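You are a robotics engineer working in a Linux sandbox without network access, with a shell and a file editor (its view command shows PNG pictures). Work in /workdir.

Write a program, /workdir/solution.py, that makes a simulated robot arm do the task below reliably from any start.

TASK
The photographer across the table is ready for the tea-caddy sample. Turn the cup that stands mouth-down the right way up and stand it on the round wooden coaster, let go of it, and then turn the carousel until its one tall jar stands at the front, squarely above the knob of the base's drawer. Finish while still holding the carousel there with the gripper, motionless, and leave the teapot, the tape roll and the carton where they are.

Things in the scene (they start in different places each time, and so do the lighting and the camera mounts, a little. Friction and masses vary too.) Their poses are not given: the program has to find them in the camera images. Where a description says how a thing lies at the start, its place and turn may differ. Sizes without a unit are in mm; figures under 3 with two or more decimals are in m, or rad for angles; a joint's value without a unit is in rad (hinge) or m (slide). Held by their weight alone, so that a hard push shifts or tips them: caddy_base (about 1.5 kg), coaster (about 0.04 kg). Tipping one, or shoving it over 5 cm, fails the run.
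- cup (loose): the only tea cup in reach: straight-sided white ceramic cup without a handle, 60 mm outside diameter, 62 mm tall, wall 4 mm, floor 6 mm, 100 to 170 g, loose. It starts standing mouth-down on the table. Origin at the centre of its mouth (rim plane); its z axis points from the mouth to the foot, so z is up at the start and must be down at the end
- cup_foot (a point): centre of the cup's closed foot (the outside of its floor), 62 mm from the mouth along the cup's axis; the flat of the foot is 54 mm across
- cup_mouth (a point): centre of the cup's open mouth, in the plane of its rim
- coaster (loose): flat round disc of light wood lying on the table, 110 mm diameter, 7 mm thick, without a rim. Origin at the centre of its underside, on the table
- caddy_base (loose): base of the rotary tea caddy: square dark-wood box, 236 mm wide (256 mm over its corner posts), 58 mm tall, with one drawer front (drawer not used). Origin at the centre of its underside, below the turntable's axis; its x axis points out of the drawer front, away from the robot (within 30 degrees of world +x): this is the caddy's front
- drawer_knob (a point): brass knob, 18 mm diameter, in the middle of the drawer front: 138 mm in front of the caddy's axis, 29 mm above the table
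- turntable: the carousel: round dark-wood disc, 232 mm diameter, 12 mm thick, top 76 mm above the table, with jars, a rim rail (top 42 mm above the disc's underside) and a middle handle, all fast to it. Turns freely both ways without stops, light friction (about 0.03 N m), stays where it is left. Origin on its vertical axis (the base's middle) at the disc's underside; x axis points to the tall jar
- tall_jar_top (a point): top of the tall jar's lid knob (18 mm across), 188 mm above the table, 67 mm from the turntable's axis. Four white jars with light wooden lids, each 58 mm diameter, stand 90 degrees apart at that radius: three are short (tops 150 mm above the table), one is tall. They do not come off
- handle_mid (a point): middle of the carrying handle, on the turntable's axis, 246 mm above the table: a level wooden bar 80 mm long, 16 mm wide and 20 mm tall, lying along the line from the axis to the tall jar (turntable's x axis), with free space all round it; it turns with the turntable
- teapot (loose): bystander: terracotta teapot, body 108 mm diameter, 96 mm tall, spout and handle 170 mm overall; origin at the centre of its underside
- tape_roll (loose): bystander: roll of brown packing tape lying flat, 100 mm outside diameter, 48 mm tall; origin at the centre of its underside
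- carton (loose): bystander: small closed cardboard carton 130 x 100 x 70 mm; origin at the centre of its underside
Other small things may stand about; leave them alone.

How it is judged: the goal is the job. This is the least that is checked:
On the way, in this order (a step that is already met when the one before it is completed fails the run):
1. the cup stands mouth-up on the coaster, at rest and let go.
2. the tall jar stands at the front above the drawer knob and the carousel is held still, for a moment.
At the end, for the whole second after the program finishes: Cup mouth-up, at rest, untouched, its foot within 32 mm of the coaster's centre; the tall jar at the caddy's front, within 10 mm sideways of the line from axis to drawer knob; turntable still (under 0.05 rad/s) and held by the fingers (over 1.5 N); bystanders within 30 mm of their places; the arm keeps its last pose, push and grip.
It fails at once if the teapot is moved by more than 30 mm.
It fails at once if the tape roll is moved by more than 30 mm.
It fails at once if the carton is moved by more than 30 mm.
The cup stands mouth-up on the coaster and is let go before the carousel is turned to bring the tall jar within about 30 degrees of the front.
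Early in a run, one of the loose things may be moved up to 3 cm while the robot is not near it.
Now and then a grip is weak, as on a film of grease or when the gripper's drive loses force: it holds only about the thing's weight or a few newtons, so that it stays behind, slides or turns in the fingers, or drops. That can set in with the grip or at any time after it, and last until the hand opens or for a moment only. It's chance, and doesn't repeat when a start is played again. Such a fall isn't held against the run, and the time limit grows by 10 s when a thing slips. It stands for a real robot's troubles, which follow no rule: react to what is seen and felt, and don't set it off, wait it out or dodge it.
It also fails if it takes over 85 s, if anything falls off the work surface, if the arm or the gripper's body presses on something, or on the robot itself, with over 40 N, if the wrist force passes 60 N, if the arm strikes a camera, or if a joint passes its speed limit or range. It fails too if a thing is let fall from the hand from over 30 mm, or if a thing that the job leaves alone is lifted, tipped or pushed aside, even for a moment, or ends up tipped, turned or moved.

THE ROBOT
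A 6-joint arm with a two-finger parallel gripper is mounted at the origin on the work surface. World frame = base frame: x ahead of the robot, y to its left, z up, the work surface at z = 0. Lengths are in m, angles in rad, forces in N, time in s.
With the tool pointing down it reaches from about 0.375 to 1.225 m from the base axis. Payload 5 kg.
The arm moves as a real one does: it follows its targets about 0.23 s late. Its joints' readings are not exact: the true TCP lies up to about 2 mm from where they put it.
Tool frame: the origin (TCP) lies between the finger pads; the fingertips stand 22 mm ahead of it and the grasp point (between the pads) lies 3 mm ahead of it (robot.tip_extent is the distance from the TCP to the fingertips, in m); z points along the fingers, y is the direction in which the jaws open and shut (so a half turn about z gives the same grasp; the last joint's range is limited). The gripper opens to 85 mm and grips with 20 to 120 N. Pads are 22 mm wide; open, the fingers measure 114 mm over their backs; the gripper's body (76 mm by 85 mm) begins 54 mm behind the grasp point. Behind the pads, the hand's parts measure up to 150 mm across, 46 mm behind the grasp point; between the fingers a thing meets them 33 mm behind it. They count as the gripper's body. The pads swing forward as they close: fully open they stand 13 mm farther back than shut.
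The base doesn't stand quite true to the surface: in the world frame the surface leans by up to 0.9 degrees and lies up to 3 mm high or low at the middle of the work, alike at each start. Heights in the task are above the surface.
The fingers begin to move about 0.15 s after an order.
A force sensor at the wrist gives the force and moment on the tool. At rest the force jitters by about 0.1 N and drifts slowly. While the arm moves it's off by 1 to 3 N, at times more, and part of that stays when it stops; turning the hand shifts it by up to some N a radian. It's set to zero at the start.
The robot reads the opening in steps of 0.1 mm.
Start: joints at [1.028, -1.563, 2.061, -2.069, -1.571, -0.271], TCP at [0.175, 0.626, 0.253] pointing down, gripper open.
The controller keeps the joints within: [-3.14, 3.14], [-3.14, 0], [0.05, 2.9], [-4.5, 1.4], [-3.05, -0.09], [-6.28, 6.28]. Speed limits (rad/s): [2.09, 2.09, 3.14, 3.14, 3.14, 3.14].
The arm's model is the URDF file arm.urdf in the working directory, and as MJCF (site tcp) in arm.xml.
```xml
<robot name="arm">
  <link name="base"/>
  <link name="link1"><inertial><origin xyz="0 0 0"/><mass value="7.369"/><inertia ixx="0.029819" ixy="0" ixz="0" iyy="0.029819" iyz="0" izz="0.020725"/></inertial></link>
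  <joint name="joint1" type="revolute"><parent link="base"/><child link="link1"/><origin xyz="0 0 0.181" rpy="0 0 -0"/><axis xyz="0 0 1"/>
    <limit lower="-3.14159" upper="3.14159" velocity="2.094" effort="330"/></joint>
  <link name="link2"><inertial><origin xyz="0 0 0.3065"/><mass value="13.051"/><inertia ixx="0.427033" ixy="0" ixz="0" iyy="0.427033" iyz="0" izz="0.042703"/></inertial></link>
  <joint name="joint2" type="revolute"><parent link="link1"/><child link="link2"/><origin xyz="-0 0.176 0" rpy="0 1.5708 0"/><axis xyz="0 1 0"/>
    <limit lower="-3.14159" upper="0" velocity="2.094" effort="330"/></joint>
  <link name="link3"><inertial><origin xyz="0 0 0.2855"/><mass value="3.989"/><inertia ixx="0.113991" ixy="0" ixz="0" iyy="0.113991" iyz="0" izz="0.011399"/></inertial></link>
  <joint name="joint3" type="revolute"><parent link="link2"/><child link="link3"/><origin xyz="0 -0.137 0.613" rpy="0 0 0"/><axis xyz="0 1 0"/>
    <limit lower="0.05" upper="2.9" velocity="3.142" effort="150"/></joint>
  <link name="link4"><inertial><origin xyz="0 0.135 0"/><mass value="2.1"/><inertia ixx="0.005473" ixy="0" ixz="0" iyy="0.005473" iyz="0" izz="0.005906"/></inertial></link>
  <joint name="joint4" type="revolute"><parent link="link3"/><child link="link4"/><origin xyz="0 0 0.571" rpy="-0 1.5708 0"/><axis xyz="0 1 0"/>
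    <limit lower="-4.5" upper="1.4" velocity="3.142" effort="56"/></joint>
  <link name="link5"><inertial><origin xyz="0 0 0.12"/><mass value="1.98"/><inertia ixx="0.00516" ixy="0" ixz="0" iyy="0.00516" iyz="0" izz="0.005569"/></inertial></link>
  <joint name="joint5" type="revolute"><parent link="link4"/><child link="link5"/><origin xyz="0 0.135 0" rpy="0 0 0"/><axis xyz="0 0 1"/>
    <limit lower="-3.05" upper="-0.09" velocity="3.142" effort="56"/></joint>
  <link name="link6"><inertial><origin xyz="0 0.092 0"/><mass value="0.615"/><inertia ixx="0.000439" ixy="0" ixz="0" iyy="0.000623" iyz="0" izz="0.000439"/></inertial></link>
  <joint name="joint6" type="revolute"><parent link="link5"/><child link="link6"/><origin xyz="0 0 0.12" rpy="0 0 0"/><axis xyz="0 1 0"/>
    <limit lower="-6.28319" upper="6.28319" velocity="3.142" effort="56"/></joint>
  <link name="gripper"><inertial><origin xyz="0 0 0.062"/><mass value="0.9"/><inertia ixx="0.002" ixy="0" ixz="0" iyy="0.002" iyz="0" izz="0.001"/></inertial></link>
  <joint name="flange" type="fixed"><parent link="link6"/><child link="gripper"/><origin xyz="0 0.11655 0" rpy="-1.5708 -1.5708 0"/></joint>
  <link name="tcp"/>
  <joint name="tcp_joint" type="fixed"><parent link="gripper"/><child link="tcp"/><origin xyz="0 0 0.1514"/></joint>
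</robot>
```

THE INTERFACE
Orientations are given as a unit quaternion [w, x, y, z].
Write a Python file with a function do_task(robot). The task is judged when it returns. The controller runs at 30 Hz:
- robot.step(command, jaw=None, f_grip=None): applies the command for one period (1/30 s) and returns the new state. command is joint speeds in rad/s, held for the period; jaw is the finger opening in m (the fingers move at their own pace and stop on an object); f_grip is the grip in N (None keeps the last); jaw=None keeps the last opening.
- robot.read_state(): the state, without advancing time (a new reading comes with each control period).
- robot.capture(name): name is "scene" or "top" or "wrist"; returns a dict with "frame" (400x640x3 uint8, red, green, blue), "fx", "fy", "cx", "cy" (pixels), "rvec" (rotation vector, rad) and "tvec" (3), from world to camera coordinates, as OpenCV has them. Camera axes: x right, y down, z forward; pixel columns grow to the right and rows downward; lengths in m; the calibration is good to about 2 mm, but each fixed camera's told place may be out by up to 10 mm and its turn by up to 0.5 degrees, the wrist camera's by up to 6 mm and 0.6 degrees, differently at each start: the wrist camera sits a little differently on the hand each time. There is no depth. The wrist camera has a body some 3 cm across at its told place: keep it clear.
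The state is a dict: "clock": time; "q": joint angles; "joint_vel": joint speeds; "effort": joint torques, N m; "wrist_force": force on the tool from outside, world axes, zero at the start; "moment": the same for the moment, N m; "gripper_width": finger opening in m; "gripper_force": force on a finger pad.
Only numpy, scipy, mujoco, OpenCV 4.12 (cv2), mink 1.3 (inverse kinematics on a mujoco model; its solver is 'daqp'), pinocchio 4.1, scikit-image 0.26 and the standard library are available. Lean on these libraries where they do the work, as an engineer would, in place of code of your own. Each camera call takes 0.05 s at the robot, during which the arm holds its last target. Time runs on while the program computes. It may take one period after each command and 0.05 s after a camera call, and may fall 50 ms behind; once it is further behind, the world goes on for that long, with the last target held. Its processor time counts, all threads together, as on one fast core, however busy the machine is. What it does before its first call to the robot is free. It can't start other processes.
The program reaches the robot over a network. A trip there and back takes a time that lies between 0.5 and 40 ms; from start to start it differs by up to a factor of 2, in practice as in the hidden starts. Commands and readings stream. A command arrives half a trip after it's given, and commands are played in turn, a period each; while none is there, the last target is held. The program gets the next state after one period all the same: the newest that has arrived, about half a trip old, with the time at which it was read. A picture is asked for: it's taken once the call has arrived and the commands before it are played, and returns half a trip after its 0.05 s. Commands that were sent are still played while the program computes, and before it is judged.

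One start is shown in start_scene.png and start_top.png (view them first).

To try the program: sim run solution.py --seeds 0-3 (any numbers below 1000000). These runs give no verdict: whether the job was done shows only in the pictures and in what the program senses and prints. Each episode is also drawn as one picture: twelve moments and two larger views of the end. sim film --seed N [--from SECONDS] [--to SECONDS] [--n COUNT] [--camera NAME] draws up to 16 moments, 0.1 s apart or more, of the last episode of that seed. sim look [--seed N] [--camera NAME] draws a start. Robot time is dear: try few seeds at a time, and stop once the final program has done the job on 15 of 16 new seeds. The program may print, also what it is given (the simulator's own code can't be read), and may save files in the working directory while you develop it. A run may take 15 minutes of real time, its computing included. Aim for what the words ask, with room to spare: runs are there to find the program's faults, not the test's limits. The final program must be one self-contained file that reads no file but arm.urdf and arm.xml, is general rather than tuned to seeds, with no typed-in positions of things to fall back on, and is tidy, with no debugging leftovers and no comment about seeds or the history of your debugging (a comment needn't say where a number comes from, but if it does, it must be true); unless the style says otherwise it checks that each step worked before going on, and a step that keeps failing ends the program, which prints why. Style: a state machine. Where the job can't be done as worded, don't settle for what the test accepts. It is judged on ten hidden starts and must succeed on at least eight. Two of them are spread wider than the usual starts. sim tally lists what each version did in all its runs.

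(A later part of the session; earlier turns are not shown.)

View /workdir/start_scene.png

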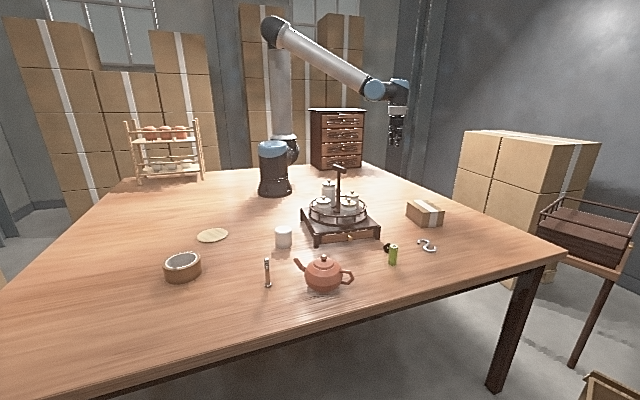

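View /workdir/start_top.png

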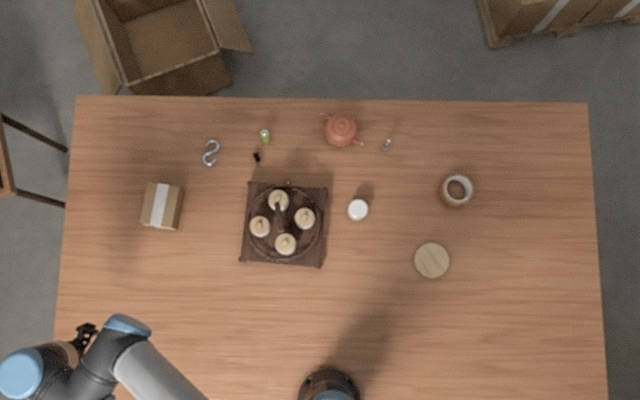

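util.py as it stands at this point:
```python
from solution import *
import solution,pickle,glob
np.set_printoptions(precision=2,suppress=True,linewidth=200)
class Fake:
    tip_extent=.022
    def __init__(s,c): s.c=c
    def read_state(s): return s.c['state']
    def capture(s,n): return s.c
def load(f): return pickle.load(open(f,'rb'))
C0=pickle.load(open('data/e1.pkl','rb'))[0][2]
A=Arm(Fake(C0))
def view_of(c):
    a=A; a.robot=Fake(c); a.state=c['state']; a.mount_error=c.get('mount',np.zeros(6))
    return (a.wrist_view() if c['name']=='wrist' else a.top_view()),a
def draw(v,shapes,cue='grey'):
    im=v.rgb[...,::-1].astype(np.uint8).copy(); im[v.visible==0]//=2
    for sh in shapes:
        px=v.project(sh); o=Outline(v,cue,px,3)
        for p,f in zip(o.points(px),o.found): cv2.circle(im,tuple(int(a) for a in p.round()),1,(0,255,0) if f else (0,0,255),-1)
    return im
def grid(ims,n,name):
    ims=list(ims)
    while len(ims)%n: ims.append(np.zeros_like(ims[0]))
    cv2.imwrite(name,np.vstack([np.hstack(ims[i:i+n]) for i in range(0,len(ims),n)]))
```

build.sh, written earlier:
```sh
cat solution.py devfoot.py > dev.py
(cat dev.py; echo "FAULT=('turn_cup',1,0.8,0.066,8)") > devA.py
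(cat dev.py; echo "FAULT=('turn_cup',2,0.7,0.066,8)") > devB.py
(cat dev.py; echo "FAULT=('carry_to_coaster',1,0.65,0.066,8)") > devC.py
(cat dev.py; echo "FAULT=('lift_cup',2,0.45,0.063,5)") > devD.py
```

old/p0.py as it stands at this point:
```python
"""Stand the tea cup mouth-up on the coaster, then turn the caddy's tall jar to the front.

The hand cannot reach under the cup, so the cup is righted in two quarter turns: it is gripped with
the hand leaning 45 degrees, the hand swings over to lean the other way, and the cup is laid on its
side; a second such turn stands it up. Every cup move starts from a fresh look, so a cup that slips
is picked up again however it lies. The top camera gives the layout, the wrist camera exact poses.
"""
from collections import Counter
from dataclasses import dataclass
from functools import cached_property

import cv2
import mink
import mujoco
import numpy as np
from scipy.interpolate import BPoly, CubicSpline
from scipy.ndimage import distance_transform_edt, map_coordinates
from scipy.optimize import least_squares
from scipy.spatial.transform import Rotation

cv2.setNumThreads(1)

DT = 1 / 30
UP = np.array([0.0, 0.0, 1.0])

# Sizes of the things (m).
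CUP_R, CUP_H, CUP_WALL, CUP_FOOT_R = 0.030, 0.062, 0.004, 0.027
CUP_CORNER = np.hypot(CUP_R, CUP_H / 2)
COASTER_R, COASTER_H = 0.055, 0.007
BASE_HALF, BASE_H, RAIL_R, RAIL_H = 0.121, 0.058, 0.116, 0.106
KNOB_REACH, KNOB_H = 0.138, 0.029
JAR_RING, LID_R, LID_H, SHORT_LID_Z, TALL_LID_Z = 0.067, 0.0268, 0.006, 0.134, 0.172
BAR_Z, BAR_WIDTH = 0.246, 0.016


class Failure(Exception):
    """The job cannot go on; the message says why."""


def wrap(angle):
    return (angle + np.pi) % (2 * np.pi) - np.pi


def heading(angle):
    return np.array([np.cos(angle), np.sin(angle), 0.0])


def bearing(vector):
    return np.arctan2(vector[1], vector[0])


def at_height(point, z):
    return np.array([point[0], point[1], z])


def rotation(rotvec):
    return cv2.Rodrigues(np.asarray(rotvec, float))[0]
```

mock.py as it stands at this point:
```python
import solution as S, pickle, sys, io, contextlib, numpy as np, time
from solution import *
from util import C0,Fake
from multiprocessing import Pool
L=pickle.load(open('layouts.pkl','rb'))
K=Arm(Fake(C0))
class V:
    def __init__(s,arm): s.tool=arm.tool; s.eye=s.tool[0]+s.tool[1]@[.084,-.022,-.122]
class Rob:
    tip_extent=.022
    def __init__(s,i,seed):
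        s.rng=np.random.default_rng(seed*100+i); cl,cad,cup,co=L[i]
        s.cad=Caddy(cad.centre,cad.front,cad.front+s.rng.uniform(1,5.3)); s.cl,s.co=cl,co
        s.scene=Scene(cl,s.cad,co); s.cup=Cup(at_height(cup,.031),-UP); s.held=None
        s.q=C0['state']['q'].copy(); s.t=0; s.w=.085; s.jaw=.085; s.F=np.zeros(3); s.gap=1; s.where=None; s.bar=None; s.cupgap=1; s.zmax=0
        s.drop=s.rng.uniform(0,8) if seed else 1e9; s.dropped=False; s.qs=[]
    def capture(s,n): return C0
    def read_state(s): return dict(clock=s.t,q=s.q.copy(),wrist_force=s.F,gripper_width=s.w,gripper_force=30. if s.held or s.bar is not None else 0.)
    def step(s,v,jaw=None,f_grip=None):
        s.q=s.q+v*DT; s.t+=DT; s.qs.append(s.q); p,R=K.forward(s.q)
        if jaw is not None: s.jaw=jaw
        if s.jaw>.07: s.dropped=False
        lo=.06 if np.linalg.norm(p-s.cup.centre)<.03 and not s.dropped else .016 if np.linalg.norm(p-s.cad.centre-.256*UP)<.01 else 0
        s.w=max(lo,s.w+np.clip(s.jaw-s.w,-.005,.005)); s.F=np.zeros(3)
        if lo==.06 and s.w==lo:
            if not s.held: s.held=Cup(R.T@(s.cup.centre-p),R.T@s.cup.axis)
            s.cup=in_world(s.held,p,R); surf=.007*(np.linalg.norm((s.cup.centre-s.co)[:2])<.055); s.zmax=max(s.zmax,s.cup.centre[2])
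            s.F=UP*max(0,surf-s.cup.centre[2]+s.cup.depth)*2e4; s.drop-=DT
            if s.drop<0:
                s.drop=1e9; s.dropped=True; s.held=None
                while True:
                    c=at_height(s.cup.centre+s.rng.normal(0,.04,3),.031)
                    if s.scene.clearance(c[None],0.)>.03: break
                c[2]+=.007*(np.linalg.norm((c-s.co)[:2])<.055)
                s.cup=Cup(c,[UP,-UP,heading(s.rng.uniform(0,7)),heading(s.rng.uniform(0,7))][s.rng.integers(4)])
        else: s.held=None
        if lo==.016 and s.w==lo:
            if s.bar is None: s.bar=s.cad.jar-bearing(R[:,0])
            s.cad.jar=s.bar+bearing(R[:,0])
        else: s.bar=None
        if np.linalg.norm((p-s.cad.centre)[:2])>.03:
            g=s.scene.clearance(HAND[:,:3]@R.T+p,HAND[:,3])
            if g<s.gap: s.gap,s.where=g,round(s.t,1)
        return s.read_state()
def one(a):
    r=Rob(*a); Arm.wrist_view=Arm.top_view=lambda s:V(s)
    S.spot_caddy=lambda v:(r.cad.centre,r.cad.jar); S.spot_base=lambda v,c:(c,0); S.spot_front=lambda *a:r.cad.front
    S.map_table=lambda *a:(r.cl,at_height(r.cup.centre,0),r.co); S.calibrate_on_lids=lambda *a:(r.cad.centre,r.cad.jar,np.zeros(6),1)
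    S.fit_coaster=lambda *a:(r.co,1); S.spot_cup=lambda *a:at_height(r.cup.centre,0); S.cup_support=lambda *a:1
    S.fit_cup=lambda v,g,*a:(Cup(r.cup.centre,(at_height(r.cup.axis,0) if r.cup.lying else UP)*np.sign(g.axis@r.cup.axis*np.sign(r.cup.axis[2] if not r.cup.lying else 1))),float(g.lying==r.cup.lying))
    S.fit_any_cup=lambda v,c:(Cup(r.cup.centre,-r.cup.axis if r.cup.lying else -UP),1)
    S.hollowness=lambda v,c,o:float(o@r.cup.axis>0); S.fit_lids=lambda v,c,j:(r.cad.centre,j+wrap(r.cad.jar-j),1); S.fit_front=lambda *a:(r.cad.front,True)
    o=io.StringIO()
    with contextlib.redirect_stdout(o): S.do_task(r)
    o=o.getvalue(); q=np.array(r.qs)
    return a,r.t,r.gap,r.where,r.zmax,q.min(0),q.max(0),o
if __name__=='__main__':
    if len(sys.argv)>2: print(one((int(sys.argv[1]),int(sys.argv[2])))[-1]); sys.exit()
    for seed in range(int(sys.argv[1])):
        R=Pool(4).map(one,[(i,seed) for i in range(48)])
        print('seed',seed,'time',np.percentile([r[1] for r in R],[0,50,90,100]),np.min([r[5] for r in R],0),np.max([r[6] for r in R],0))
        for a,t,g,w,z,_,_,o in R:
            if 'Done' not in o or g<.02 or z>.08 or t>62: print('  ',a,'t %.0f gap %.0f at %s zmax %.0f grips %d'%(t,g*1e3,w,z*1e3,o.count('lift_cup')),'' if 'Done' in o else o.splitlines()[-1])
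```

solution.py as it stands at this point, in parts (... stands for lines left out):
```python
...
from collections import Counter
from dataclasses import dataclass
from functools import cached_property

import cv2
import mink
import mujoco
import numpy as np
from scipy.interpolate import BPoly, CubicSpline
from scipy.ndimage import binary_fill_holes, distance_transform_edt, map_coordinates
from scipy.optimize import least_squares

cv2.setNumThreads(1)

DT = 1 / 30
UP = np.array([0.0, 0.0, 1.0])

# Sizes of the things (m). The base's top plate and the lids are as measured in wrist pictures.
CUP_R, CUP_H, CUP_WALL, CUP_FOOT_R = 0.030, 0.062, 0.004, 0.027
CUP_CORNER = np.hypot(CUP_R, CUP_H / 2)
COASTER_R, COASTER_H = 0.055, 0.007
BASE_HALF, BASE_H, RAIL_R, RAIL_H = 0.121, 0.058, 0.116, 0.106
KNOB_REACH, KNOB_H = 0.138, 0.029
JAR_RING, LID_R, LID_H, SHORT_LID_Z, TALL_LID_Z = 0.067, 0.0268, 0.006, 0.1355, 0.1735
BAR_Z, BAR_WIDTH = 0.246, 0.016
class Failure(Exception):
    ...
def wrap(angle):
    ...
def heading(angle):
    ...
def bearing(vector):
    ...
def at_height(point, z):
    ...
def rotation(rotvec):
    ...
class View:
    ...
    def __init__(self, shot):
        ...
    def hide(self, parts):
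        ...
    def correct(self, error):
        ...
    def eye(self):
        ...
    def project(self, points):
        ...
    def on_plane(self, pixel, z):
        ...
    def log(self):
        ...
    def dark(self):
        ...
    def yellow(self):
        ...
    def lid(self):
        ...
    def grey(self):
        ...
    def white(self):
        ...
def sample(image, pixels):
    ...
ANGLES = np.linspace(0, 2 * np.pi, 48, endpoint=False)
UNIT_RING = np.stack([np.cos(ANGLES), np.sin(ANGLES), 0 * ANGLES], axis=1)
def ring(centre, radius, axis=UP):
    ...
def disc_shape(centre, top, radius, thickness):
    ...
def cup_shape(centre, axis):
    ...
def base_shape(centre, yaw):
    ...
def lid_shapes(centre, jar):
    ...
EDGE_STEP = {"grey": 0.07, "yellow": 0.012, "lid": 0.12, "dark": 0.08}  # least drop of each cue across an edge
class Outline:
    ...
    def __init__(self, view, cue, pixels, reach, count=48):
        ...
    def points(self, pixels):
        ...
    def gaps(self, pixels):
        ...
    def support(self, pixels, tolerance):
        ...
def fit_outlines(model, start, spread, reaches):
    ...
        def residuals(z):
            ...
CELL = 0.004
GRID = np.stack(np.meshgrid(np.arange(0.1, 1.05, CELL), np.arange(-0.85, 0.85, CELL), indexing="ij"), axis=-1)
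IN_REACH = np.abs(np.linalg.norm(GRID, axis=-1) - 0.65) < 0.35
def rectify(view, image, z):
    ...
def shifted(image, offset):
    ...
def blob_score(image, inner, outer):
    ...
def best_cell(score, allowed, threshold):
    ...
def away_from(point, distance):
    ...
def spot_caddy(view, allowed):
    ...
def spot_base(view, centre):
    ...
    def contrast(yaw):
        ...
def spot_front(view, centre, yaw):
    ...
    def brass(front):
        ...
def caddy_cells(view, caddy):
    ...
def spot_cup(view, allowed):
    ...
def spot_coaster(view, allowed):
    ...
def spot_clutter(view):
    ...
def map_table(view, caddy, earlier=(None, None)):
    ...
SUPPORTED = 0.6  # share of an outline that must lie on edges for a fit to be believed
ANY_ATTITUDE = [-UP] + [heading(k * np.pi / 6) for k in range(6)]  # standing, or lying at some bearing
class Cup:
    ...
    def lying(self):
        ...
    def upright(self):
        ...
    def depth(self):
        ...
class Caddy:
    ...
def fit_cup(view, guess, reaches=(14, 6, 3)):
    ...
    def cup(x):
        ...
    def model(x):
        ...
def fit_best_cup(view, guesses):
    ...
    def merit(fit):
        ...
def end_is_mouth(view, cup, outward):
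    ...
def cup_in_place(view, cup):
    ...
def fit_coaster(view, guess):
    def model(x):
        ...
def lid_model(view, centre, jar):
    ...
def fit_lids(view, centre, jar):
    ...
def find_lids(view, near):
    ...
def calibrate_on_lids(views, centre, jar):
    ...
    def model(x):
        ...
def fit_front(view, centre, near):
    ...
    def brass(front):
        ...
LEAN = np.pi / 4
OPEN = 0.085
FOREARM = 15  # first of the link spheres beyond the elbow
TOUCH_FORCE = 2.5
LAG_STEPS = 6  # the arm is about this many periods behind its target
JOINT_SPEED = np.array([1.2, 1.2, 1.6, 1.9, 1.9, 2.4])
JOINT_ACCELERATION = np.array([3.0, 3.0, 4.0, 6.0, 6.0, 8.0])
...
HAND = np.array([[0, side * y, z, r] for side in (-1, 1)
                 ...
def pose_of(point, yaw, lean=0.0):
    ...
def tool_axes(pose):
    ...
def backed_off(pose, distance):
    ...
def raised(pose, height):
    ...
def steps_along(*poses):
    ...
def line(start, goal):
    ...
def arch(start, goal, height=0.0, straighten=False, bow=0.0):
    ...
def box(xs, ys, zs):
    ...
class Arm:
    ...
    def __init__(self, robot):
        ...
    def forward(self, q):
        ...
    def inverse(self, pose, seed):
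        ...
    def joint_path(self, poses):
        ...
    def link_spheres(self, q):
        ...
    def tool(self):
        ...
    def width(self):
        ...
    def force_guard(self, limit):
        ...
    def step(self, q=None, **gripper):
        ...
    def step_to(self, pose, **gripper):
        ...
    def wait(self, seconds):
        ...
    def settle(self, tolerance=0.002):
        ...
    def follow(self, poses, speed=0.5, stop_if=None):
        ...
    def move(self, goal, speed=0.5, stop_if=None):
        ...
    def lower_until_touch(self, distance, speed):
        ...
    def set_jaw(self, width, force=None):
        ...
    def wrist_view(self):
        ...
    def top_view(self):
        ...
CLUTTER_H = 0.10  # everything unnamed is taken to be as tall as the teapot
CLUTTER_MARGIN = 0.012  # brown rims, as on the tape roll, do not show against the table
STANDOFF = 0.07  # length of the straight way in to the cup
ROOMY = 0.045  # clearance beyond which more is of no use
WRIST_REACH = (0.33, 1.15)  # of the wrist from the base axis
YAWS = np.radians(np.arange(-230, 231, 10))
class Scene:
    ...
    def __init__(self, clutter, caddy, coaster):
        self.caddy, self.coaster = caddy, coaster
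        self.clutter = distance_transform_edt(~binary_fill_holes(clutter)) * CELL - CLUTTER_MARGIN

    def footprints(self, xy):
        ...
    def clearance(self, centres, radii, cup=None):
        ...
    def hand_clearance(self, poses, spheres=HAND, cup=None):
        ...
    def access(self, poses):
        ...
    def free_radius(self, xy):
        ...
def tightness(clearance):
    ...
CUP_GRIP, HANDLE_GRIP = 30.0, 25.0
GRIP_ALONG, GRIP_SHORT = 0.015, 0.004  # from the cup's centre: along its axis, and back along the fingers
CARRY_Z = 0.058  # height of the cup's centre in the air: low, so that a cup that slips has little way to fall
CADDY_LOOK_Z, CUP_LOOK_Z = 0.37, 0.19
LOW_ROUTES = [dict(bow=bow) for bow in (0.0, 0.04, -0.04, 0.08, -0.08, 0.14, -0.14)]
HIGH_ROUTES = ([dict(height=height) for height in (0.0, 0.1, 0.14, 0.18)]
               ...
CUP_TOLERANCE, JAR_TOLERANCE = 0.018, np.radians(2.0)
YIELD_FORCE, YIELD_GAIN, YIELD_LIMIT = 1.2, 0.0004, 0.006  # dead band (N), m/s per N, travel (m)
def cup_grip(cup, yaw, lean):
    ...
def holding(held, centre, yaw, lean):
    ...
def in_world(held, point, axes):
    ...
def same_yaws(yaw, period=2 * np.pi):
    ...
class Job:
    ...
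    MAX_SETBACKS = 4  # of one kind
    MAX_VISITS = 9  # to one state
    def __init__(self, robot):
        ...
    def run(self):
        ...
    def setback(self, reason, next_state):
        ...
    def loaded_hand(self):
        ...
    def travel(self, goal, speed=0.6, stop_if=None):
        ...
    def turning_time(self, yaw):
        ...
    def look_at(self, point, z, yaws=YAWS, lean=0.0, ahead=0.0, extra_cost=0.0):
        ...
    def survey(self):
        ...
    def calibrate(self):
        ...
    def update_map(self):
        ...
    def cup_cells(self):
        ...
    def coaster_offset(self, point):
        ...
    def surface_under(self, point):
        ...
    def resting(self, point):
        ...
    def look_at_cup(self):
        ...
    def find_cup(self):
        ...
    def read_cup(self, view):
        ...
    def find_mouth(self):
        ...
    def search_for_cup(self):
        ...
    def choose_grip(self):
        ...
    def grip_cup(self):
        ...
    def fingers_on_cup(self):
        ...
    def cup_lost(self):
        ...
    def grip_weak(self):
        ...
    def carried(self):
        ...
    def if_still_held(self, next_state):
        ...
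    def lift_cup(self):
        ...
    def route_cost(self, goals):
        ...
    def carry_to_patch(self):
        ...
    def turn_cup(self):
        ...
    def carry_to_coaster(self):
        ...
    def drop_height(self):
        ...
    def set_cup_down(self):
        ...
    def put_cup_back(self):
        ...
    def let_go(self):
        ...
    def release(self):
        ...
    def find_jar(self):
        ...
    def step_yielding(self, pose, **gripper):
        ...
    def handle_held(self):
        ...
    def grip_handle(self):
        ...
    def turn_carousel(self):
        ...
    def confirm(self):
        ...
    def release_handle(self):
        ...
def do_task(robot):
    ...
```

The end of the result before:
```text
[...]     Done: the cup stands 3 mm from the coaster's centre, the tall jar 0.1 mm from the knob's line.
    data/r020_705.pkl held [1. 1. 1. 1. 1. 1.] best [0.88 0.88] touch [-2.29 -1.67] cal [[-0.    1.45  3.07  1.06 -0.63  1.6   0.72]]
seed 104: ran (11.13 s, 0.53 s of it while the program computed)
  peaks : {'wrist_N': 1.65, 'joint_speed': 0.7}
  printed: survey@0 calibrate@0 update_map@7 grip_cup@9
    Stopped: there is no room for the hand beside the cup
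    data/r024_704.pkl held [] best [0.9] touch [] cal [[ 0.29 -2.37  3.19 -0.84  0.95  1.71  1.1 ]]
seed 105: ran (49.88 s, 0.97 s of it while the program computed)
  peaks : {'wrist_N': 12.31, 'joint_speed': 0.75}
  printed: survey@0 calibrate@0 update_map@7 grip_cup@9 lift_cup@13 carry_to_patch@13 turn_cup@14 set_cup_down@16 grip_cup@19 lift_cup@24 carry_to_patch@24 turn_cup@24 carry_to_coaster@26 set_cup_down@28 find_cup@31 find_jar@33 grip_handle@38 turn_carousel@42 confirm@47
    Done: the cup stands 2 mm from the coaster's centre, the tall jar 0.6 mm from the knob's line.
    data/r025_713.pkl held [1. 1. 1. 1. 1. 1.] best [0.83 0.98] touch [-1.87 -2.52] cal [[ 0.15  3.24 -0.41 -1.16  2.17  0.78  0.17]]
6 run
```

```bash
cd /workdir; cat > t15.py <<'E'
from util import *
import sys
caps=load(sys.argv[1])[0]; T=[c for c in caps if c['name']=='top']; ims=[]; E=(None,None)
for c in T[:2]:
    v,_=view_of(c)
    if c is T[0]: cad,jar=spot_caddy(v,IN_REACH); cad,yaw=spot_base(v,cad); K=Caddy(cad,spot_front(v,cad,yaw),jar)
    cl,*E=map_table(v,K,E); print(E)
    im=np.dstack([rectify(v,v.rgb[...,k].copy(),0.03) for k in (2,1,0)]).astype(np.uint8); im[rectify(v,v.visible,.03)==0]//=2; im[cl]=(0,0,255)
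    P=lambda p:tuple(int(a) for a in np.round((p[:2]-GRID[0,0])/CELL)[::-1])
    cv2.circle(im,P(E[0]),2,(255,0,0),-1); cv2.circle(im,P(E[1]),2,(0,255,0),-1)
    ims.append(cv2.resize(im[::-1,::-1][10:210,50:370],None,fx=2,fy=2,interpolation=0))
ims.append(caps[-1]['frame'][...,::-1]); grid(ims,3,'m1.png')
E
python t15.py data/r024*
```

View /workdir/m1.png

```text
[array([ 0.44, -0.28,  0.  ]), array([ 0.61, -0.2 ,  0.  ])]
[array([ 0.44, -0.28,  0.  ]), array([ 0.6 , -0.22,  0.  ])]
```

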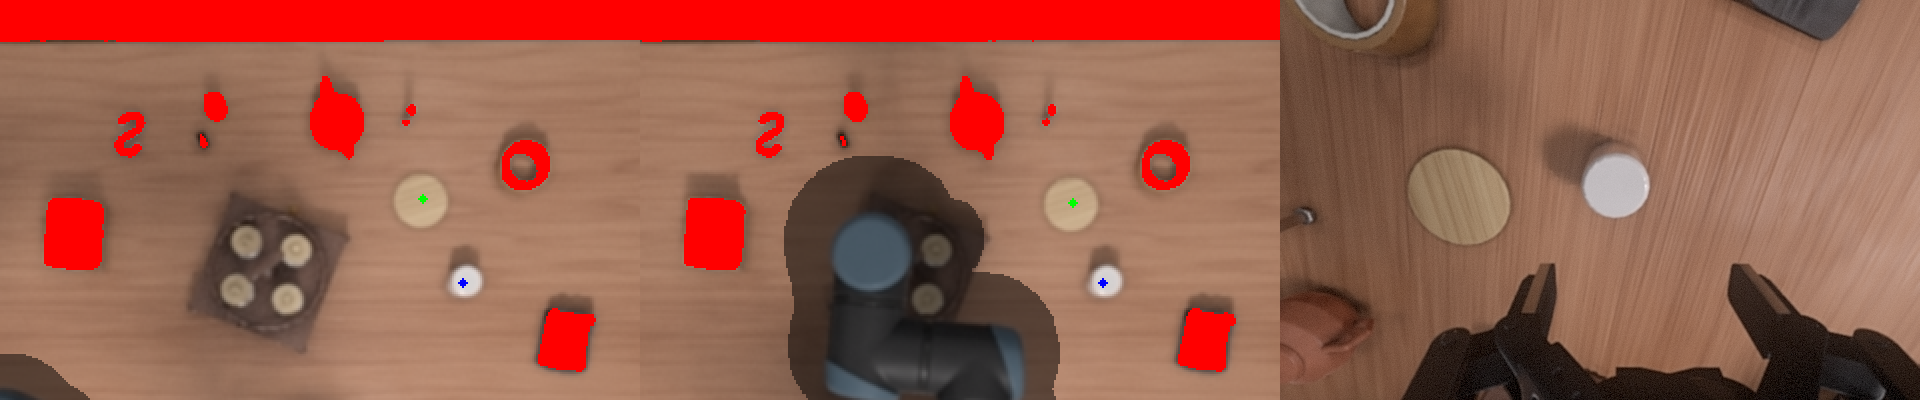

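```bash
cd /workdir; python - <<'E'
def rep(a,b):
    global s
    assert a in s, a
    s=s.replace(a,b)
s=open('solution.py').read()
rep("import binary_fill_holes, distance","import distance")
rep("from scipy.optimize import least_squares\n","from scipy.optimize import least_squares\nfrom skimage.morphology import remove_small_holes\n")
rep('''        self.clutter = distance_transform_edt(~binary_fill_holes(clutter)) * CELL''','''        solid = remove_small_holes(clutter, max_size=int((0.1 / CELL) ** 2))  # such as the tape roll's
        self.clutter = distance_transform_edt(~solid) * CELL''')
open('solution.py','w').write(s)
s=open('mock.py').read()
rep("S.spot_caddy=lambda v:","S.spot_caddy=lambda *a:")
rep("(r.cad.centre,r.cad.jar,np.zeros(6),1)","(r.cad.centre,r.cad.jar,UP,np.zeros(6),True); S.find_lids=lambda *a:(r.cad.centre,r.cad.jar,1)")
rep("S.cup_support","S.cup_in_place"); rep("S.fit_any_cup","S.fit_best_cup"); rep("S.hollowness","S.end_is_mouth"); rep("(r.cad.front,True)","r.cad.front")
open('mock.py','w').write(s)
E
sh build.sh; OMP_NUM_THREADS=1 python -W error::FutureWarning mock.py 8; sed -n '1,/^# ---.*the job/p' solution.py
```

```text
seed 0 time [33.93 37.68 40.35 44.33] [-1.6  -2.11  1.61 -3.89 -2.36 -5.34] [ 1.03 -0.96  2.71 -1.41 -0.79  3.61]
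seed 1 time [28.2  42.9  51.2  56.17] [-1.63 -2.11  1.61 -3.89 -2.36 -4.96] [ 1.03 -0.96  2.75 -1.4  -0.79  3.54]
   (21, 1) t 39 gap 23 at 23.8 zmax 106 grips 2 
   (44, 1) t 46 gap 19 at 17.1 zmax 58 grips 3 
seed 2 time [29.87 44.52 53.75 56.1 ] [-1.6  -2.11  1.6  -3.89 -2.36 -5.49] [ 1.03 -0.93  2.71 -1.37 -0.79  3.76]
   (40, 2) t 39 gap 17 at 14.7 zmax 58 grips 2 
seed 3 time [30.83 47.12 52.11 54.93] [-1.57 -2.11  1.73 -3.92 -2.36 -4.96] [ 1.03 -1.    2.72 -1.45 -0.79  4.33]
seed 4 time [18.17 45.32 53.28 60.03] [-1.69 -2.12  1.52 -3.92 -2.36 -5.34] [ 1.03 -0.94  2.74 -1.37 -0.79  4.29]
   (7, 4) t 18 gap 30 at 11.2 zmax 58 grips 1 Stopped: there is no room for the hand beside the cup.
   (19, 4) t 42 gap 18 at 24.1 zmax 58 grips 3 
   (21, 4) t 38 gap 15 at 23.4 zmax 58 grips 2 
   (38, 4) t 46 gap 19 at 27.0 zmax 58 grips 3 
   (47, 4) t 53 gap 17 at 28.3 zmax 58 grips 3 
seed 5 time [31.03 43.27 53.51 61.33] [-1.7  -2.11  1.64 -3.92 -2.36 -5.38] [ 1.03 -0.96  2.72 -1.42 -0.78  3.92]
   (21, 5) t 43 gap 31 at 30.7 zmax 106 grips 3 
   (26, 5) t 38 gap 2 at 15.9 zmax 58 grips 2 
   (46, 5) t 42 gap 19 at 22.7 zmax 58 grips 2 
seed 6 time [29.73 42.35 50.05 54.1 ] [-1.61 -2.11  1.62 -3.92 -2.36 -4.84] [ 1.03 -0.97  2.74 -1.42 -0.79  3.4 ]
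seed 7 time [25.47 45.25 54.38 58.4 ] [-1.6  -2.11  1.57 -3.95 -2.36 -5.1 ] [ 1.03 -0.94  2.77 -1.37 -0.79  3.97]
   (7, 7) t 25 gap 30 at 11.2 zmax 58 grips 2 Stopped: there is no room for the hand beside the cup.
   (14, 7) t 41 gap 9 at 19.4 zmax 58 grips 2 
   (32, 7) t 46 gap 16 at 27.2 zmax 58 grips 3 
"""Stand the tea cup mouth-up on the coaster, then turn the caddy's tall jar to the front.

The hand cannot reach under the cup, so the cup is righted in two quarter turns: it is gripped with
the hand leaning 45 degrees, the hand swings over to lean the other way, and the cup is laid on its
side; a second such turn stands it up. Every cup move starts from a fresh look, so a cup that slips
is picked up again however it lies. The top camera gives the layout, the wrist camera exact poses.
"""
from collections import Counter
from dataclasses import dataclass
from functools import cached_property

import cv2
import mink
import mujoco
import numpy as np
from scipy.interpolate import BPoly, CubicSpline
from scipy.ndimage import distance_transform_edt, map_coordinates
from scipy.optimize import least_squares
from skimage.morphology import remove_small_holes

cv2.setNumThreads(1)

DT = 1 / 30
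UP = np.array([0.0, 0.0, 1.0])

# Sizes of the things (m). The base's top plate and the lids are as measured in wrist pictures.
CUP_R, CUP_H, CUP_WALL, CUP_FOOT_R = 0.030, 0.062, 0.004, 0.027
CUP_CORNER = np.hypot(CUP_R, CUP_H / 2)
COASTER_R, COASTER_H = 0.055, 0.007
BASE_HALF, BASE_H, RAIL_R, RAIL_H = 0.121, 0.058, 0.116, 0.106
KNOB_REACH, KNOB_H = 0.138, 0.029
JAR_RING, LID_R, LID_H, SHORT_LID_Z, TALL_LID_Z = 0.067, 0.0268, 0.006, 0.1355, 0.1735
BAR_Z, BAR_WIDTH = 0.246, 0.016


class Failure(Exception):
    """The job cannot go on; the message says why."""


def wrap(angle):
    return (angle + np.pi) % (2 * np.pi) - np.pi


def heading(angle):
    return np.array([np.cos(angle), np.sin(angle), 0.0])


def bearing(vector):
    return np.arctan2(vector[1], vector[0])


def at_height(point, z):
    return np.array([point[0], point[1], z])


def rotation(rotvec):
    return cv2.Rodrigues(np.asarray(rotvec, float))[0]


# ---------------------------------------------------------------------------------- pictures

class View:
    """One picture, its camera, and the colour cues that make each thing brighter than its surround."""

    def __init__(self, shot):
        self.rgb = cv2.GaussianBlur(shot["frame"].astype(np.float32), (0, 0), 0.8)
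        self.focal = np.array([shot["fx"], shot["fy"]])
        self.centre = np.array([shot["cx"], shot["cy"]])
        self.told = rotation(shot["rvec"]), np.ravel(shot["tvec"])
        self.correct(np.zeros(6))
        self.visible = np.ones(self.rgb.shape[:2], np.uint8)
        self.tool = None  # for a wrist picture: the tool's position and axes when it was taken

    def hide(self, parts):
        """Mark what lies behind the given convex parts of the robot as not visible."""
        for part in parts:
            cv2.fillConvexPoly(self.visible, cv2.convexHull(self.project(part).astype(np.int32)), 0)
        self.visible = cv2.erode(self.visible, np.ones((9, 9)), borderValue=0)

    def correct(self, error):
        """Allow for the camera's mounting error: a shift and a rotation vector in its own axes."""
        turn = rotation(error[3:])
        self.R, self.t = turn @ self.told[0], turn @ self.told[1] + error[:3]

    @property
    def eye(self):
        return -self.R.T @ self.t

    def project(self, points):
        local = points @ self.R.T + self.t
        return local[..., :2] / local[..., 2:] * self.focal + self.centre

    def on_plane(self, pixel, z):
        ray = self.R.T @ np.append((pixel - self.centre) / self.focal, 1.0)
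        return self.eye + ray * (z - self.eye[2]) / ray[2]

    @cached_property
    def log(self):
        return np.log(self.rgb + 4)

    @cached_property
    def dark(self):
        """High on dark wood and on grey, also where glare makes them as bright as the shaded table."""
        return -np.log(np.maximum(self.rgb[..., 0] - 0.8 * self.rgb[..., 2], 10))

    @cached_property
    def yellow(self):
        """High on light wood and brass, low on terracotta, and much the same in shadow."""
        return self.log @ np.float32([-0.6, 1, -0.4])

    @cached_property
    def lid(self):
        return (self.rgb[..., 1] - self.rgb[..., 2]) / 50

    @cached_property
    def grey(self):
        """0 on the table's wood, 1 on anything without colour."""
        redness = self.log[..., 0] - self.log[..., 2]
        return 1 - redness / max(np.percentile(redness[::8, ::8], 65), 0.4)

    @cached_property
    def white(self):
        """Like grey, but 0 on dark things such as the fingers."""
        level = np.median(self.rgb[::8, ::8, 1])
        return np.clip(self.grey, 0, 0.8) / 0.8 * np.clip(self.rgb[..., 2] / level * 3 - 1.2, 0, 1)


def sample(image, pixels):
    pixels = np.asarray(pixels, np.float32)
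    grid = pixels if pixels.ndim == 3 else pixels[None]
    return cv2.remap(image, grid, None, cv2.INTER_LINEAR).reshape(pixels.shape[:-1] + image.shape[2:])


ANGLES = np.linspace(0, 2 * np.pi, 48, endpoint=False)
UNIT_RING = np.stack([np.cos(ANGLES), np.sin(ANGLES), 0 * ANGLES], axis=1)


def ring(centre, radius, axis=UP):
    side = np.array([-axis[1], axis[0], 0.0]) if abs(axis[2]) < 0.8 else np.array([axis[2], 0.0, -axis[0]])
    side /= np.linalg.norm(side)
    return centre + radius * UNIT_RING @ np.array([side, np.cross(axis, side), axis])


def disc_shape(centre, top, radius, thickness):
    rim = at_height(centre, top) + radius * UNIT_RING
    return np.vstack([rim, rim - thickness * UP])


def cup_shape(centre, axis):
    """Points whose hull is the cup; axis points from the foot to the mouth."""
    foot = centre - axis * CUP_H / 2
    rim = ring(np.zeros(3), 1.0, axis)
    return np.vstack([foot + CUP_FOOT_R * rim, foot + (CUP_R - CUP_FOOT_R) * axis + CUP_R * rim,
                      foot + CUP_H * axis + CUP_R * rim])


def base_shape(centre, yaw):
    return centre + BASE_H * UP + np.array(
        [np.sqrt(2) * BASE_HALF * heading(yaw + np.pi / 4 + k * np.pi / 2) for k in range(4)])


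def lid_shapes(centre, jar):
    return [disc_shape(centre + JAR_RING * heading(jar + k * np.pi / 2),
                       centre[2] + (SHORT_LID_Z if k else TALL_LID_Z), LID_R, LID_H) for k in range(4)]


EDGE_STEP = {"grey": 0.07, "yellow": 0.012, "lid": 0.12, "dark": 0.08}  # least drop of each cue across an edge


class Outline:
    """Points round a convex shape's silhouette, each matched to the best edge within reach."""

    def __init__(self, view, cue, pixels, reach, count=48):
        hull = cv2.convexHull(pixels.astype(np.float32), returnPoints=False)[:, 0]
        following = np.roll(hull, -1)
        sides = pixels[following] - pixels[hull]
        lengths = np.linalg.norm(sides, axis=1)
        ends = np.cumsum(lengths)
        along = (np.arange(count) + 0.5) / count * ends[-1]
        k = np.searchsorted(ends, along)
        self.a, self.b = hull[k], following[k]
        self.share = (1 - (ends[k] - along) / lengths[k])[:, None]
        self.normals = sides[k, ::-1] * [1, -1] / lengths[k, None]
        points = self.points(pixels)
        offsets = np.arange(-reach - 1.5, reach + 1.6, 0.5)
        lines = points[:, None] + offsets[:, None] * self.normals[:, None]
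        profile = sample(getattr(view, cue), lines)
        step = profile[:, :-4] - profile[:, 4:]
        offsets, rows = offsets[2:-2], np.arange(count)
        best = 1 + np.argmax((step * (1 - 0.4 * (offsets / (reach + 1)) ** 2))[:, 1:-1], axis=1)
        before, peak, after = (step[rows, best + i] for i in (-1, 0, 1))
        refinement = np.clip((after - before) / np.maximum(2 * (2 * peak - before - after), 1e-9), -0.5, 0.5)
        self.edges = points + (offsets[best] + 0.5 * refinement)[:, None] * self.normals
        self.seen = sample(view.visible, points) > 0
        self.found = self.seen & (peak > EDGE_STEP[cue])

    def points(self, pixels):
        return pixels[self.a] * (1 - self.share) + pixels[self.b] * self.share

    def gaps(self, pixels):
        return np.sum((self.points(pixels) - self.edges) * self.normals, axis=1)[self.found]

    def support(self, pixels, tolerance):
        """The share of the visible outline that lies on an edge."""
        return np.sum(np.abs(self.gaps(pixels)) < tolerance) / max(self.seen.sum(), 16)


def fit_outlines(model, start, spread, reaches):
    """Fit parameters so that model(x), a list of (view, cue, pixels), lies on the pictures' edges.

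    spread is the prior standard deviation of each parameter about start. Returns the parameters and,
    for each shape, the share of its visible outline that lies on an edge.
    """
    start, spread = np.asarray(start, float), np.asarray(spread, float)
    z = np.zeros(len(start))
    for reach in reaches:
        outlines = [Outline(*shape, reach) for shape in model(start + z * spread)]

        def residuals(z):
            gaps = np.concatenate([o.gaps(shape[2]) for o, shape in zip(outlines, model(start + z * spread))])
            return np.concatenate([gaps / np.hypot(1.0, 3 * gaps / reach) ** 0.75, z])  # far edges count less

        z = least_squares(residuals, z, max_nfev=4).x
    x = start + z * spread
    return x, np.array([Outline(*shape, 3).support(shape[2], 1.8) for shape in model(x)])


# ---------------------------------------------------------------------------------- layout from above

CELL = 0.004
GRID = np.stack(np.meshgrid(np.arange(0.1, 1.05, CELL), np.arange(-0.85, 0.85, CELL), indexing="ij"), axis=-1)
IN_REACH = np.abs(np.linalg.norm(GRID, axis=-1) - 0.65) < 0.35


def rectify(view, image, z):
    """The image resampled on GRID at height z."""
    return sample(image, view.project(np.dstack([GRID, np.full(GRID.shape[:2], z)])))


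def shifted(image, offset):
    return np.roll(image, -np.round(offset[:2] / CELL).astype(int), axis=(0, 1))


def blob_score(image, inner, outer):
    """How far a round patch stands above its surround, going by the weakest sectors."""
    image = cv2.blur(image, (3, 3))
    steps = np.sort([shifted(image, inner * d) - shifted(image, outer * d) for d in UNIT_RING[::4]], axis=0)
    return steps[1:7].mean(axis=0)


def best_cell(score, allowed, threshold):
    score = np.where(allowed & IN_REACH, cv2.blur(score, (3, 3)), -np.inf)
    cell = np.unravel_index(np.argmax(score), score.shape)
    return at_height(GRID[cell], 0.0) if score[cell] > threshold else None


def away_from(point, distance):
    return np.linalg.norm(GRID - point[:2], axis=-1) > distance


def spot_caddy(view, allowed):
    """The caddy's axis and the tall jar's likely bearing, from the ring of four light lids."""
    tall, short = (blob_score(rectify(view, view.lid - view.dark, z), 0.018, 0.040) for z in (TALL_LID_Z, SHORT_LID_Z))
    best, best_score = None, 0.2
    for jar in np.radians(np.arange(0, 360, 6)):
        lids = [shifted(short if k else tall, JAR_RING * heading(jar + k * np.pi / 2)) for k in range(4)]
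        score = (sum(lids) / 4 + np.min(lids, axis=0)) / 2 * allowed
        cell = np.unravel_index(np.argmax(score), score.shape)
        if score[cell] > best_score:
            best, best_score = (at_height(GRID[cell], 0.0), jar), score[cell]
    return best


def spot_base(view, centre):
    """The base's centre and yaw, up to a quarter turn."""
    def contrast(yaw):
        corners = base_shape(centre, yaw)
        rim = np.concatenate([np.linspace(corners[k - 1], corners[k], 12) for k in range(4)])
        outward = (rim - at_height(centre, BASE_H)) * 0.1
        return np.mean(sample(view.dark, view.project(rim - outward)) - sample(view.dark, view.project(rim + outward)))

    yaw = max(np.arange(-np.pi / 4, np.pi / 4, 0.04), key=contrast)
    x, _ = fit_outlines(lambda x: [(view, "dark", view.project(base_shape(at_height(x, 0.0), x[2])))],
                        [*centre[:2], yaw], [0.01, 0.01, 0.2], (5, 3, 2))
    return at_height(x, 0.0), x[2]


def spot_front(view, centre, yaw):
    """The bearing of the base's side that faces away from the robot and carries the brass knob."""
    def brass(front):
        knob = centre + KNOB_REACH * heading(front) + KNOB_H * UP
        return sample(view.yellow, view.project(ring(knob, 0.005))).max()

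    sides = wrap(yaw + np.arange(4) * np.pi / 2)
    return max(sides[np.abs(sides) < np.radians(50)], key=brass)


def caddy_cells(view, caddy):
    """The cells of GRID that the caddy covers in the picture."""
    lids = ring(at_height(caddy.centre, 0.19), 0.10)
    corners = caddy.centre + (base_shape(caddy.centre, caddy.front) - caddy.centre) * [1.15, 1.15, 1]
    knob = ring(caddy.centre + KNOB_REACH * heading(caddy.front) + KNOB_H * UP, 0.018)
    mask = np.zeros_like(view.visible)
    for part in (lids, np.vstack([corners, corners * [1, 1, 0]]), knob):
        cv2.fillConvexPoly(mask, cv2.convexHull(view.project(part).round().astype(np.int32)), 1)
    return rectify(view, mask, 0.03) > 0


def spot_cup(view, allowed):
    white = rectify(view, view.white * view.visible, CUP_H * 0.8)
    score = blob_score(white, 0.016, 0.052) * cv2.erode(white, np.ones((5, 5)))
    return best_cell(score, allowed, 0.3)


def spot_coaster(view, allowed):
    """The coaster, told from the carton and the tape roll by having no white on it."""
    score = blob_score(rectify(view, view.yellow, COASTER_H), COASTER_R - 0.012, COASTER_R + 0.012)
    clear = cv2.erode(rectify(view, view.visible, COASTER_H), np.ones((31, 31))) > 0
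    white = cv2.dilate(rectify(view, view.white, COASTER_H), np.ones((15, 15))) > 0.6
< truncated lines 342-480 >
...lids(view, centre, jar + k * np.pi / 2) for k in range(4)), key=lambda fit: fit[2])


def calibrate_on_lids(views, centre, jar):
    """Fit the carousel, the table's lean and the wrist camera's mounting error to pictures from several sides.

    Returns the axis, the tall jar's bearing, the table's normal, the mounting error, and whether all agree.
    """
    def model(x):
        lean = rotation([x[10], x[11], 0.0])
        lids = [(lid - x[:3]) @ lean.T + x[:3] for lid in lid_shapes(x[:3], x[3])]
        for view in views:
            view.correct(x[4:10])
        return [(view, "lid", view.project(lid)) for view in views for lid in lids]

    spread = [0.01, 0.01, 0.0012, 0.05] + [0.003] * 3 + [0.003] * 3 + [0.008] * 2
    x, support = fit_outlines(model, [*centre[:2], 0.0, jar, *np.zeros(8)], spread, (16, 8, 3))
    normal = np.array([x[11], -x[10], 1.0])
    scatter = np.ptp([fit_lids(view, x[:3], x[3])[0][:2] for view in views], axis=0).max()
    return x[:3] + SHORT_LID_Z * (normal - UP), x[3], normal, x[4:10], support.mean() > SUPPORTED and scatter < 0.0015


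def fit_front(view, centre, near):
    """The bearing of the drawer knob, from the knob and the base's outline; None unless both show and agree."""
    def brass(front):
        knob = centre + KNOB_REACH * heading(front) + KNOB_H * UP
        inside, outside = (sample(view.yellow, view.project(ring(knob, r))) for r in (0.005, 0.018))
        return inside.mean() - np.percentile(outside, 75)

    knob = max(near + np.radians(np.arange(-25, 25.1, 0.5)), key=brass)
    x, support = fit_outlines(lambda x: [(view, "dark", view.project(base_shape(at_height(x, centre[2]), x[2])))],
                              [*centre[:2], knob], [0.002, 0.002, 0.03], (6, 3))
    return x[2] if brass(knob) > 0.03 and abs(x[2] - knob) < np.radians(3) else None


# ---------------------------------------------------------------------------------- the arm

# A hand pose is an array (x, y, z, yaw, lean). At lean 0 the fingers point down and the wrist camera
# is on the side that yaw points to. A positive lean points the fingers that way, camera uppermost.
LEAN = np.pi / 4
OPEN = 0.085
FOREARM = 15  # first of the link spheres beyond the elbow
TOUCH_FORCE = 2.5
LAG_STEPS = 6  # the arm is about this many periods behind its target
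JOINT_SPEED = np.array([1.2, 1.2, 1.6, 1.9, 1.9, 2.4])
JOINT_ACCELERATION = np.array([3.0, 3.0, 4.0, 6.0, 6.0, 8.0])

# Spheres (x, y, z, radius) in the tool frame that cover the open hand, its camera and the last joint.
HAND = np.array([[0, side * y, z, r] for side in (-1, 1)
                 for y, z, r in ((0.049, 0.002, 0.014), (0.052, -0.02, 0.016), (0.054, -0.045, 0.023), (0.04, -0.07, 0.028))]
                + [[0, 0, -0.085, 0.046], [0, 0, -0.125, 0.046], [0, 0, -0.175, 0.05], [0, 0, -0.22, 0.06],
                   [0.084, -0.022, -0.122, 0.028], [0, 0, -0.268, 0.08]])


def pose_of(point, yaw, lean=0.0):
    return np.array([*point, yaw, lean])


def tool_axes(pose):
    """Rotation matrices of one or many hand poses."""
    yaw, lean = pose[..., 3], pose[..., 4]
    cy, sy, cl, sl = np.cos(yaw), np.sin(yaw), np.cos(lean), np.sin(lean)
    rows = [cl * cy, sy, sl * cy, cl * sy, -cy, sl * sy, sl, 0 * cl, -cl]
    return np.stack(rows, axis=-1).reshape(*yaw.shape, 3, 3)


def backed_off(pose, distance):
    result = np.array(pose)
    result[..., :3] -= distance * tool_axes(result)[..., 2]
    return result


def raised(pose, height):
    return pose + [0, 0, height, 0, 0]


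def steps_along(*poses):
    change = np.abs(np.diff(poses, axis=0)).sum(axis=0)
    return np.linspace(0, 1, 4 + int(change[:3].sum() / 0.04 + change[3:].sum() / 0.25))[:, None]


def line(start, goal):
    return start + steps_along(start, goal) * (goal - start)


def arch(start, goal, height=0.0, straighten=False, bow=0.0):
    """A Bezier curve that leaves start upward and comes down on goal, drawn towards the given height.

    With straighten, the fingers point nearly straight down in between; bow bends the curve to the left.
    """
    aside = [*bow * heading(bearing(goal - start) + np.pi / 2), 0, 0]
    over = [raised(pose, max(height - pose[2], 0.0)) + aside for pose in (start, goal)]
    if straighten:
        over = [over[0], *np.repeat(over, 2, axis=0) * [1, 1, 1, 1, 0], over[1]]
    controls = np.array([start, *over, goal])
    return BPoly(controls[:, None], [0, 1])(steps_along(*controls)[:, 0])


def box(xs, ys, zs):
    return np.array([[x, y, z] for x in xs for y in ys for z in zs])


class Arm:
    """Kinematics, motion, gripper and cameras. Keeps the joint target that the commands add up to."""

    def __init__(self, robot):
        self.robot = robot
        model = mujoco.MjModel.from_xml_path("arm.xml")
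        self.kinematics = mink.Configuration(model)
        self.task = mink.FrameTask("tcp", "site", position_cost=1.0, orientation_cost=1.0, lm_damping=1e-4)
        self.limits = [mink.ConfigurationLimit(model, min_distance_from_limits=0.05)]
        self.mount_error = np.zeros(6)
        self.state = robot.read_state()
        self.target = np.array(self.state["q"])
        point, axes = self.forward(self.target)
        self.pose = pose_of(point, bearing(axes[:, 0]))
        view = View(robot.capture("wrist"))
        self.tool_in_camera = view.R @ point + view.t, view.R @ axes

    def forward(self, q):
        self.kinematics.update(q)
        data = self.kinematics.data
        return data.site_xpos[0].copy(), data.site_xmat[0].reshape(3, 3).copy()

    def inverse(self, pose, seed):
        self.kinematics.update(seed)
        self.task.set_target(mink.SE3.from_rotation_and_translation(mink.SO3.from_matrix(tool_axes(pose)), pose[:3]))
        for _ in range(30):
            if np.abs(self.task.compute_error(self.kinematics)).max() < 2e-5:
                return self.kinematics.q
            change = mink.solve_ik(self.kinematics, [self.task], 1.0, "daqp", 1e-8, limits=self.limits)
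            self.kinematics.integrate_inplace(change, 0.4 / max(np.abs(change).max(), 0.4))
        raise Failure(f"the arm cannot reach the pose {pose.round(2)}")

    def joint_path(self, poses):
        path = [self.target]
        for pose in poses[1:]:
            path.append(self.inverse(pose, path[-1]))
        return np.array(path)

    def link_spheres(self, q):
        """Spheres (x, y, z, radius) that cover the arm from its base to the wrist."""
        self.kinematics.update(q)
        origins = self.kinematics.data.xpos
        centres = np.concatenate([np.linspace(origins[k], origins[k + 1], n)
                                  for k, n in enumerate((3, 3, 9, 9, 3, 3))])
        return np.column_stack([centres, np.repeat([0.11, 0.1, 0.09, 0.07, 0.065, 0.065], (3, 3, 9, 9, 3, 3))])

    @property
    def tool(self):
        """Measured position and axes of the tool."""
        return self.forward(self.state["q"])

    @property
    def width(self):
        return self.state["gripper_width"]

    def force_guard(self, limit):
        """A test that turns true once the wrist force has changed by more than limit."""
        rest = self.state["wrist_force"]
        return lambda: np.linalg.norm(self.state["wrist_force"] - rest) > limit

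    def step(self, q=None, **gripper):
        speed = np.zeros(6) if q is None else np.clip((q - self.target) / DT, -1.2 * JOINT_SPEED, 1.2 * JOINT_SPEED)
        self.state = self.robot.step(speed, **gripper)
        self.target = self.target + speed * DT

    def step_to(self, pose, **gripper):
        self.step(self.inverse(pose, self.target), **gripper)
        self.pose = pose

    def wait(self, seconds):
        """Hold still; returns the mean wrist force."""
        forces = []
        for _ in range(round(seconds / DT)):
            self.step()
            forces.append(self.state["wrist_force"])
        return np.mean(forces, axis=0)

    def settle(self, tolerance=0.002):
        for _ in range(30):
            if np.abs(self.state["q"] - self.target).max() < tolerance:
                break
            self.step()

    def follow(self, poses, speed=0.5, stop_if=None):
        """Run along a path of hand poses. If stop_if() turns true, stop where the arm is and return False."""
        marks = np.linspace(0, 1, len(poses))
        joints, hand = CubicSpline(marks, self.joint_path(poses)), CubicSpline(marks, poses)
        u = np.linspace(0, 1, 61)
        eased = 3 * u ** 2 - 2 * u ** 3
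        q, points = joints(eased), hand(eased)[:, :3]
        duration = max(np.max(np.abs(np.diff(q, axis=0)) * 60 / JOINT_SPEED),
                       np.sqrt(np.max(np.abs(np.diff(q, 2, axis=0)) * 3600 / JOINT_ACCELERATION)),
                       np.max(np.linalg.norm(np.diff(points, axis=0), axis=1)) * 60 / speed, 0.2)
        u = np.linspace(0, 1, int(duration / DT) + 2)
        eased = 3 * u ** 2 - 2 * u ** 3
        for k in range(1, len(u)):
            self.step(joints(eased[k]))
            if stop_if is not None and stop_if():
                reached = eased[max(k - LAG_STEPS, 0)]
                for _ in range(LAG_STEPS):
                    self.step(joints(reached))
                self.pose = hand(reached)
                return False
        self.pose = poses[-1]
        return True

    def move(self, goal, speed=0.5, stop_if=None):
        return self.follow(line(self.pose, goal), speed, stop_if)

    def lower_until_touch(self, distance, speed):
        """Creep straight down, at most distance; on contact, take back the target's lead and return True."""
        forces = [self.wait(0.1)[2]]
        for _ in range(int(distance / (speed * DT))):
            self.step_to(raised(self.pose, -speed * DT))
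            forces.append(self.state["wrist_force"][2])
            if forces[-1] - np.median(forces[-30:]) > TOUCH_FORCE:
                self.step_to(pose_of(at_height(self.pose, self.tool[0][2]), *self.pose[3:]))
                return True
        return False

    def set_jaw(self, width, force=None):
        """Move the fingers and wait until they have arrived or stopped on something."""
        widths = []
        for _ in range(45):
            self.step(jaw=width, f_grip=force)
            widths.append(self.width)
            if abs(self.width - width) < 0.002 or (len(widths) > 9 and np.ptp(widths[-4:]) < 0.0003):
                break

    def wrist_view(self):
        view = View(self.robot.capture("wrist"))
        self.state = self.robot.read_state()
        point, axes = view.tool = view.R.T @ (self.tool_in_camera[0] - view.t), view.R.T @ self.tool_in_camera[1]
        half, tip = self.width / 2, self.robot.tip_extent - 0.013 * (self.width / OPEN) ** 2
        parts = [box((-0.038, 0.038), (-0.043, 0.043), (-0.09, -0.08))]
        for side in (-1, 1):
            parts.append(box((-0.012, 0.012), side * np.array([half, half + 0.012]), (tip - 0.04, tip)))
            parts.append(np.vstack([box((-0.018, 0.018), side * np.array([half - 0.003, half + 0.03]), [tip - 0.044]),
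                                    box((-0.02, 0.02), side * np.array([0.008, 0.07]), [-0.07])]))
        view.correct(self.mount_error)
        view.hide([part @ axes.T + point for part in parts])
        return view

    def top_view(self):
        view = View(self.robot.capture("top"))
        point, axes = self.tool
        spheres = np.vstack([self.link_spheres(self.state["q"]), np.column_stack([HAND[:, :3] @ axes.T + point, HAND[:, 3]])])
        view.hide([ring(sphere[:3], sphere[3] + 0.02) for sphere in spheres])
        return view


# ---------------------------------------------------------------------------------- keeping clear

CLUTTER_H = 0.10  # everything unnamed is taken to be as tall as the teapot
CLUTTER_MARGIN = 0.012  # brown rims, as on the tape roll, do not show against the table
STANDOFF = 0.07  # length of the straight way in to the cup
ROOMY = 0.045  # clearance beyond which more is of no use
WRIST_REACH = (0.33, 1.15)  # of the wrist from the base axis
YAWS = np.radians(np.arange(-230, 231, 10))


class Scene:
    """What stands on the table, as footprints with heights."""

    def __init__(self, clutter, caddy, coaster):
        self.caddy, self.coaster = caddy, coaster
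        solid = remove_small_holes(clutter, max_size=int((0.1 / CELL) ** 2))  # such as the tape roll's
        self.clutter = distance_transform_edt(~solid) * CELL - CLUTTER_MARGIN

    def footprints(self, xy):
        """(horizontal distance, height) of each obstacle from the points xy."""
        cells = np.moveaxis((xy - GRID[0, 0]) / CELL, -1, 0)
        offset = xy - self.caddy.centre[:2]
        radius = np.linalg.norm(offset, axis=-1)
        sides = np.abs(offset @ np.array([heading(self.caddy.front), heading(self.caddy.front + np.pi / 2)])[:, :2].T)
        return [(map_coordinates(self.clutter, cells, order=0, mode="nearest"), CLUTTER_H),
                (np.linalg.norm(np.maximum(sides - 0.128, 0), axis=-1), BASE_H + 0.005),
                (np.linalg.norm(offset - KNOB_REACH * heading(self.caddy.front)[:2], axis=-1) - 0.01, 0.04),
                (radius - RAIL_R - 0.004, RAIL_H), (radius - 0.097, 0.19), (radius - 0.042, BAR_Z + 0.012)]

    def clearance(self, centres, radii, cup=None):
        """Least gap between a set of spheres (last axis but one) and the obstacles, the given cup included."""
        gaps = [np.hypot(np.maximum(distance, 0), np.maximum(centres[..., 2] - height, 0))
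                for distance, height in self.footprints(centres[..., :2])]
        if cup is not None:
            gaps.append(np.linalg.norm(centres - cup.centre, axis=-1) - CUP_CORNER)
        return np.min(np.min(gaps, axis=0) - radii, axis=-1)

    def hand_clearance(self, poses, spheres=HAND, cup=None):
        """Clearance of the hand at each pose; negative also where the wrist is out of reach."""
        centres = poses[..., None, :3] + spheres[:, :3] @ np.swapaxes(tool_axes(poses), -1, -2)
        reach = np.linalg.norm(centres[..., -1, :2], axis=-1)
        spare = np.minimum(reach - WRIST_REACH[0], WRIST_REACH[1] - reach)
        return np.minimum(self.clearance(centres, spheres[:, 3], cup), 0.5 * spare)

    def access(self, poses):
        """Clearance of the hand at each pose and on its straight way in and out."""
        return np.min([self.hand_clearance(backed_off(poses, k * STANDOFF / 2)) for k in range(3)], axis=0)

    def free_radius(self, xy):
        """Distance from points on the table to the nearest thing, the coaster included."""
        coaster = np.linalg.norm(xy - self.coaster[:2], axis=-1) - COASTER_R
        return np.min([distance for distance, _ in self.footprints(xy)] + [coaster], axis=0)


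def tightness(clearance):
    """A cost, in seconds that are worth spending to avoid it."""
    return 12 * np.maximum(1 - clearance / ROOMY, 0) ** 2 + 1000 * (clearance < 0)


# ---------------------------------------------------------------------------------- the job
```

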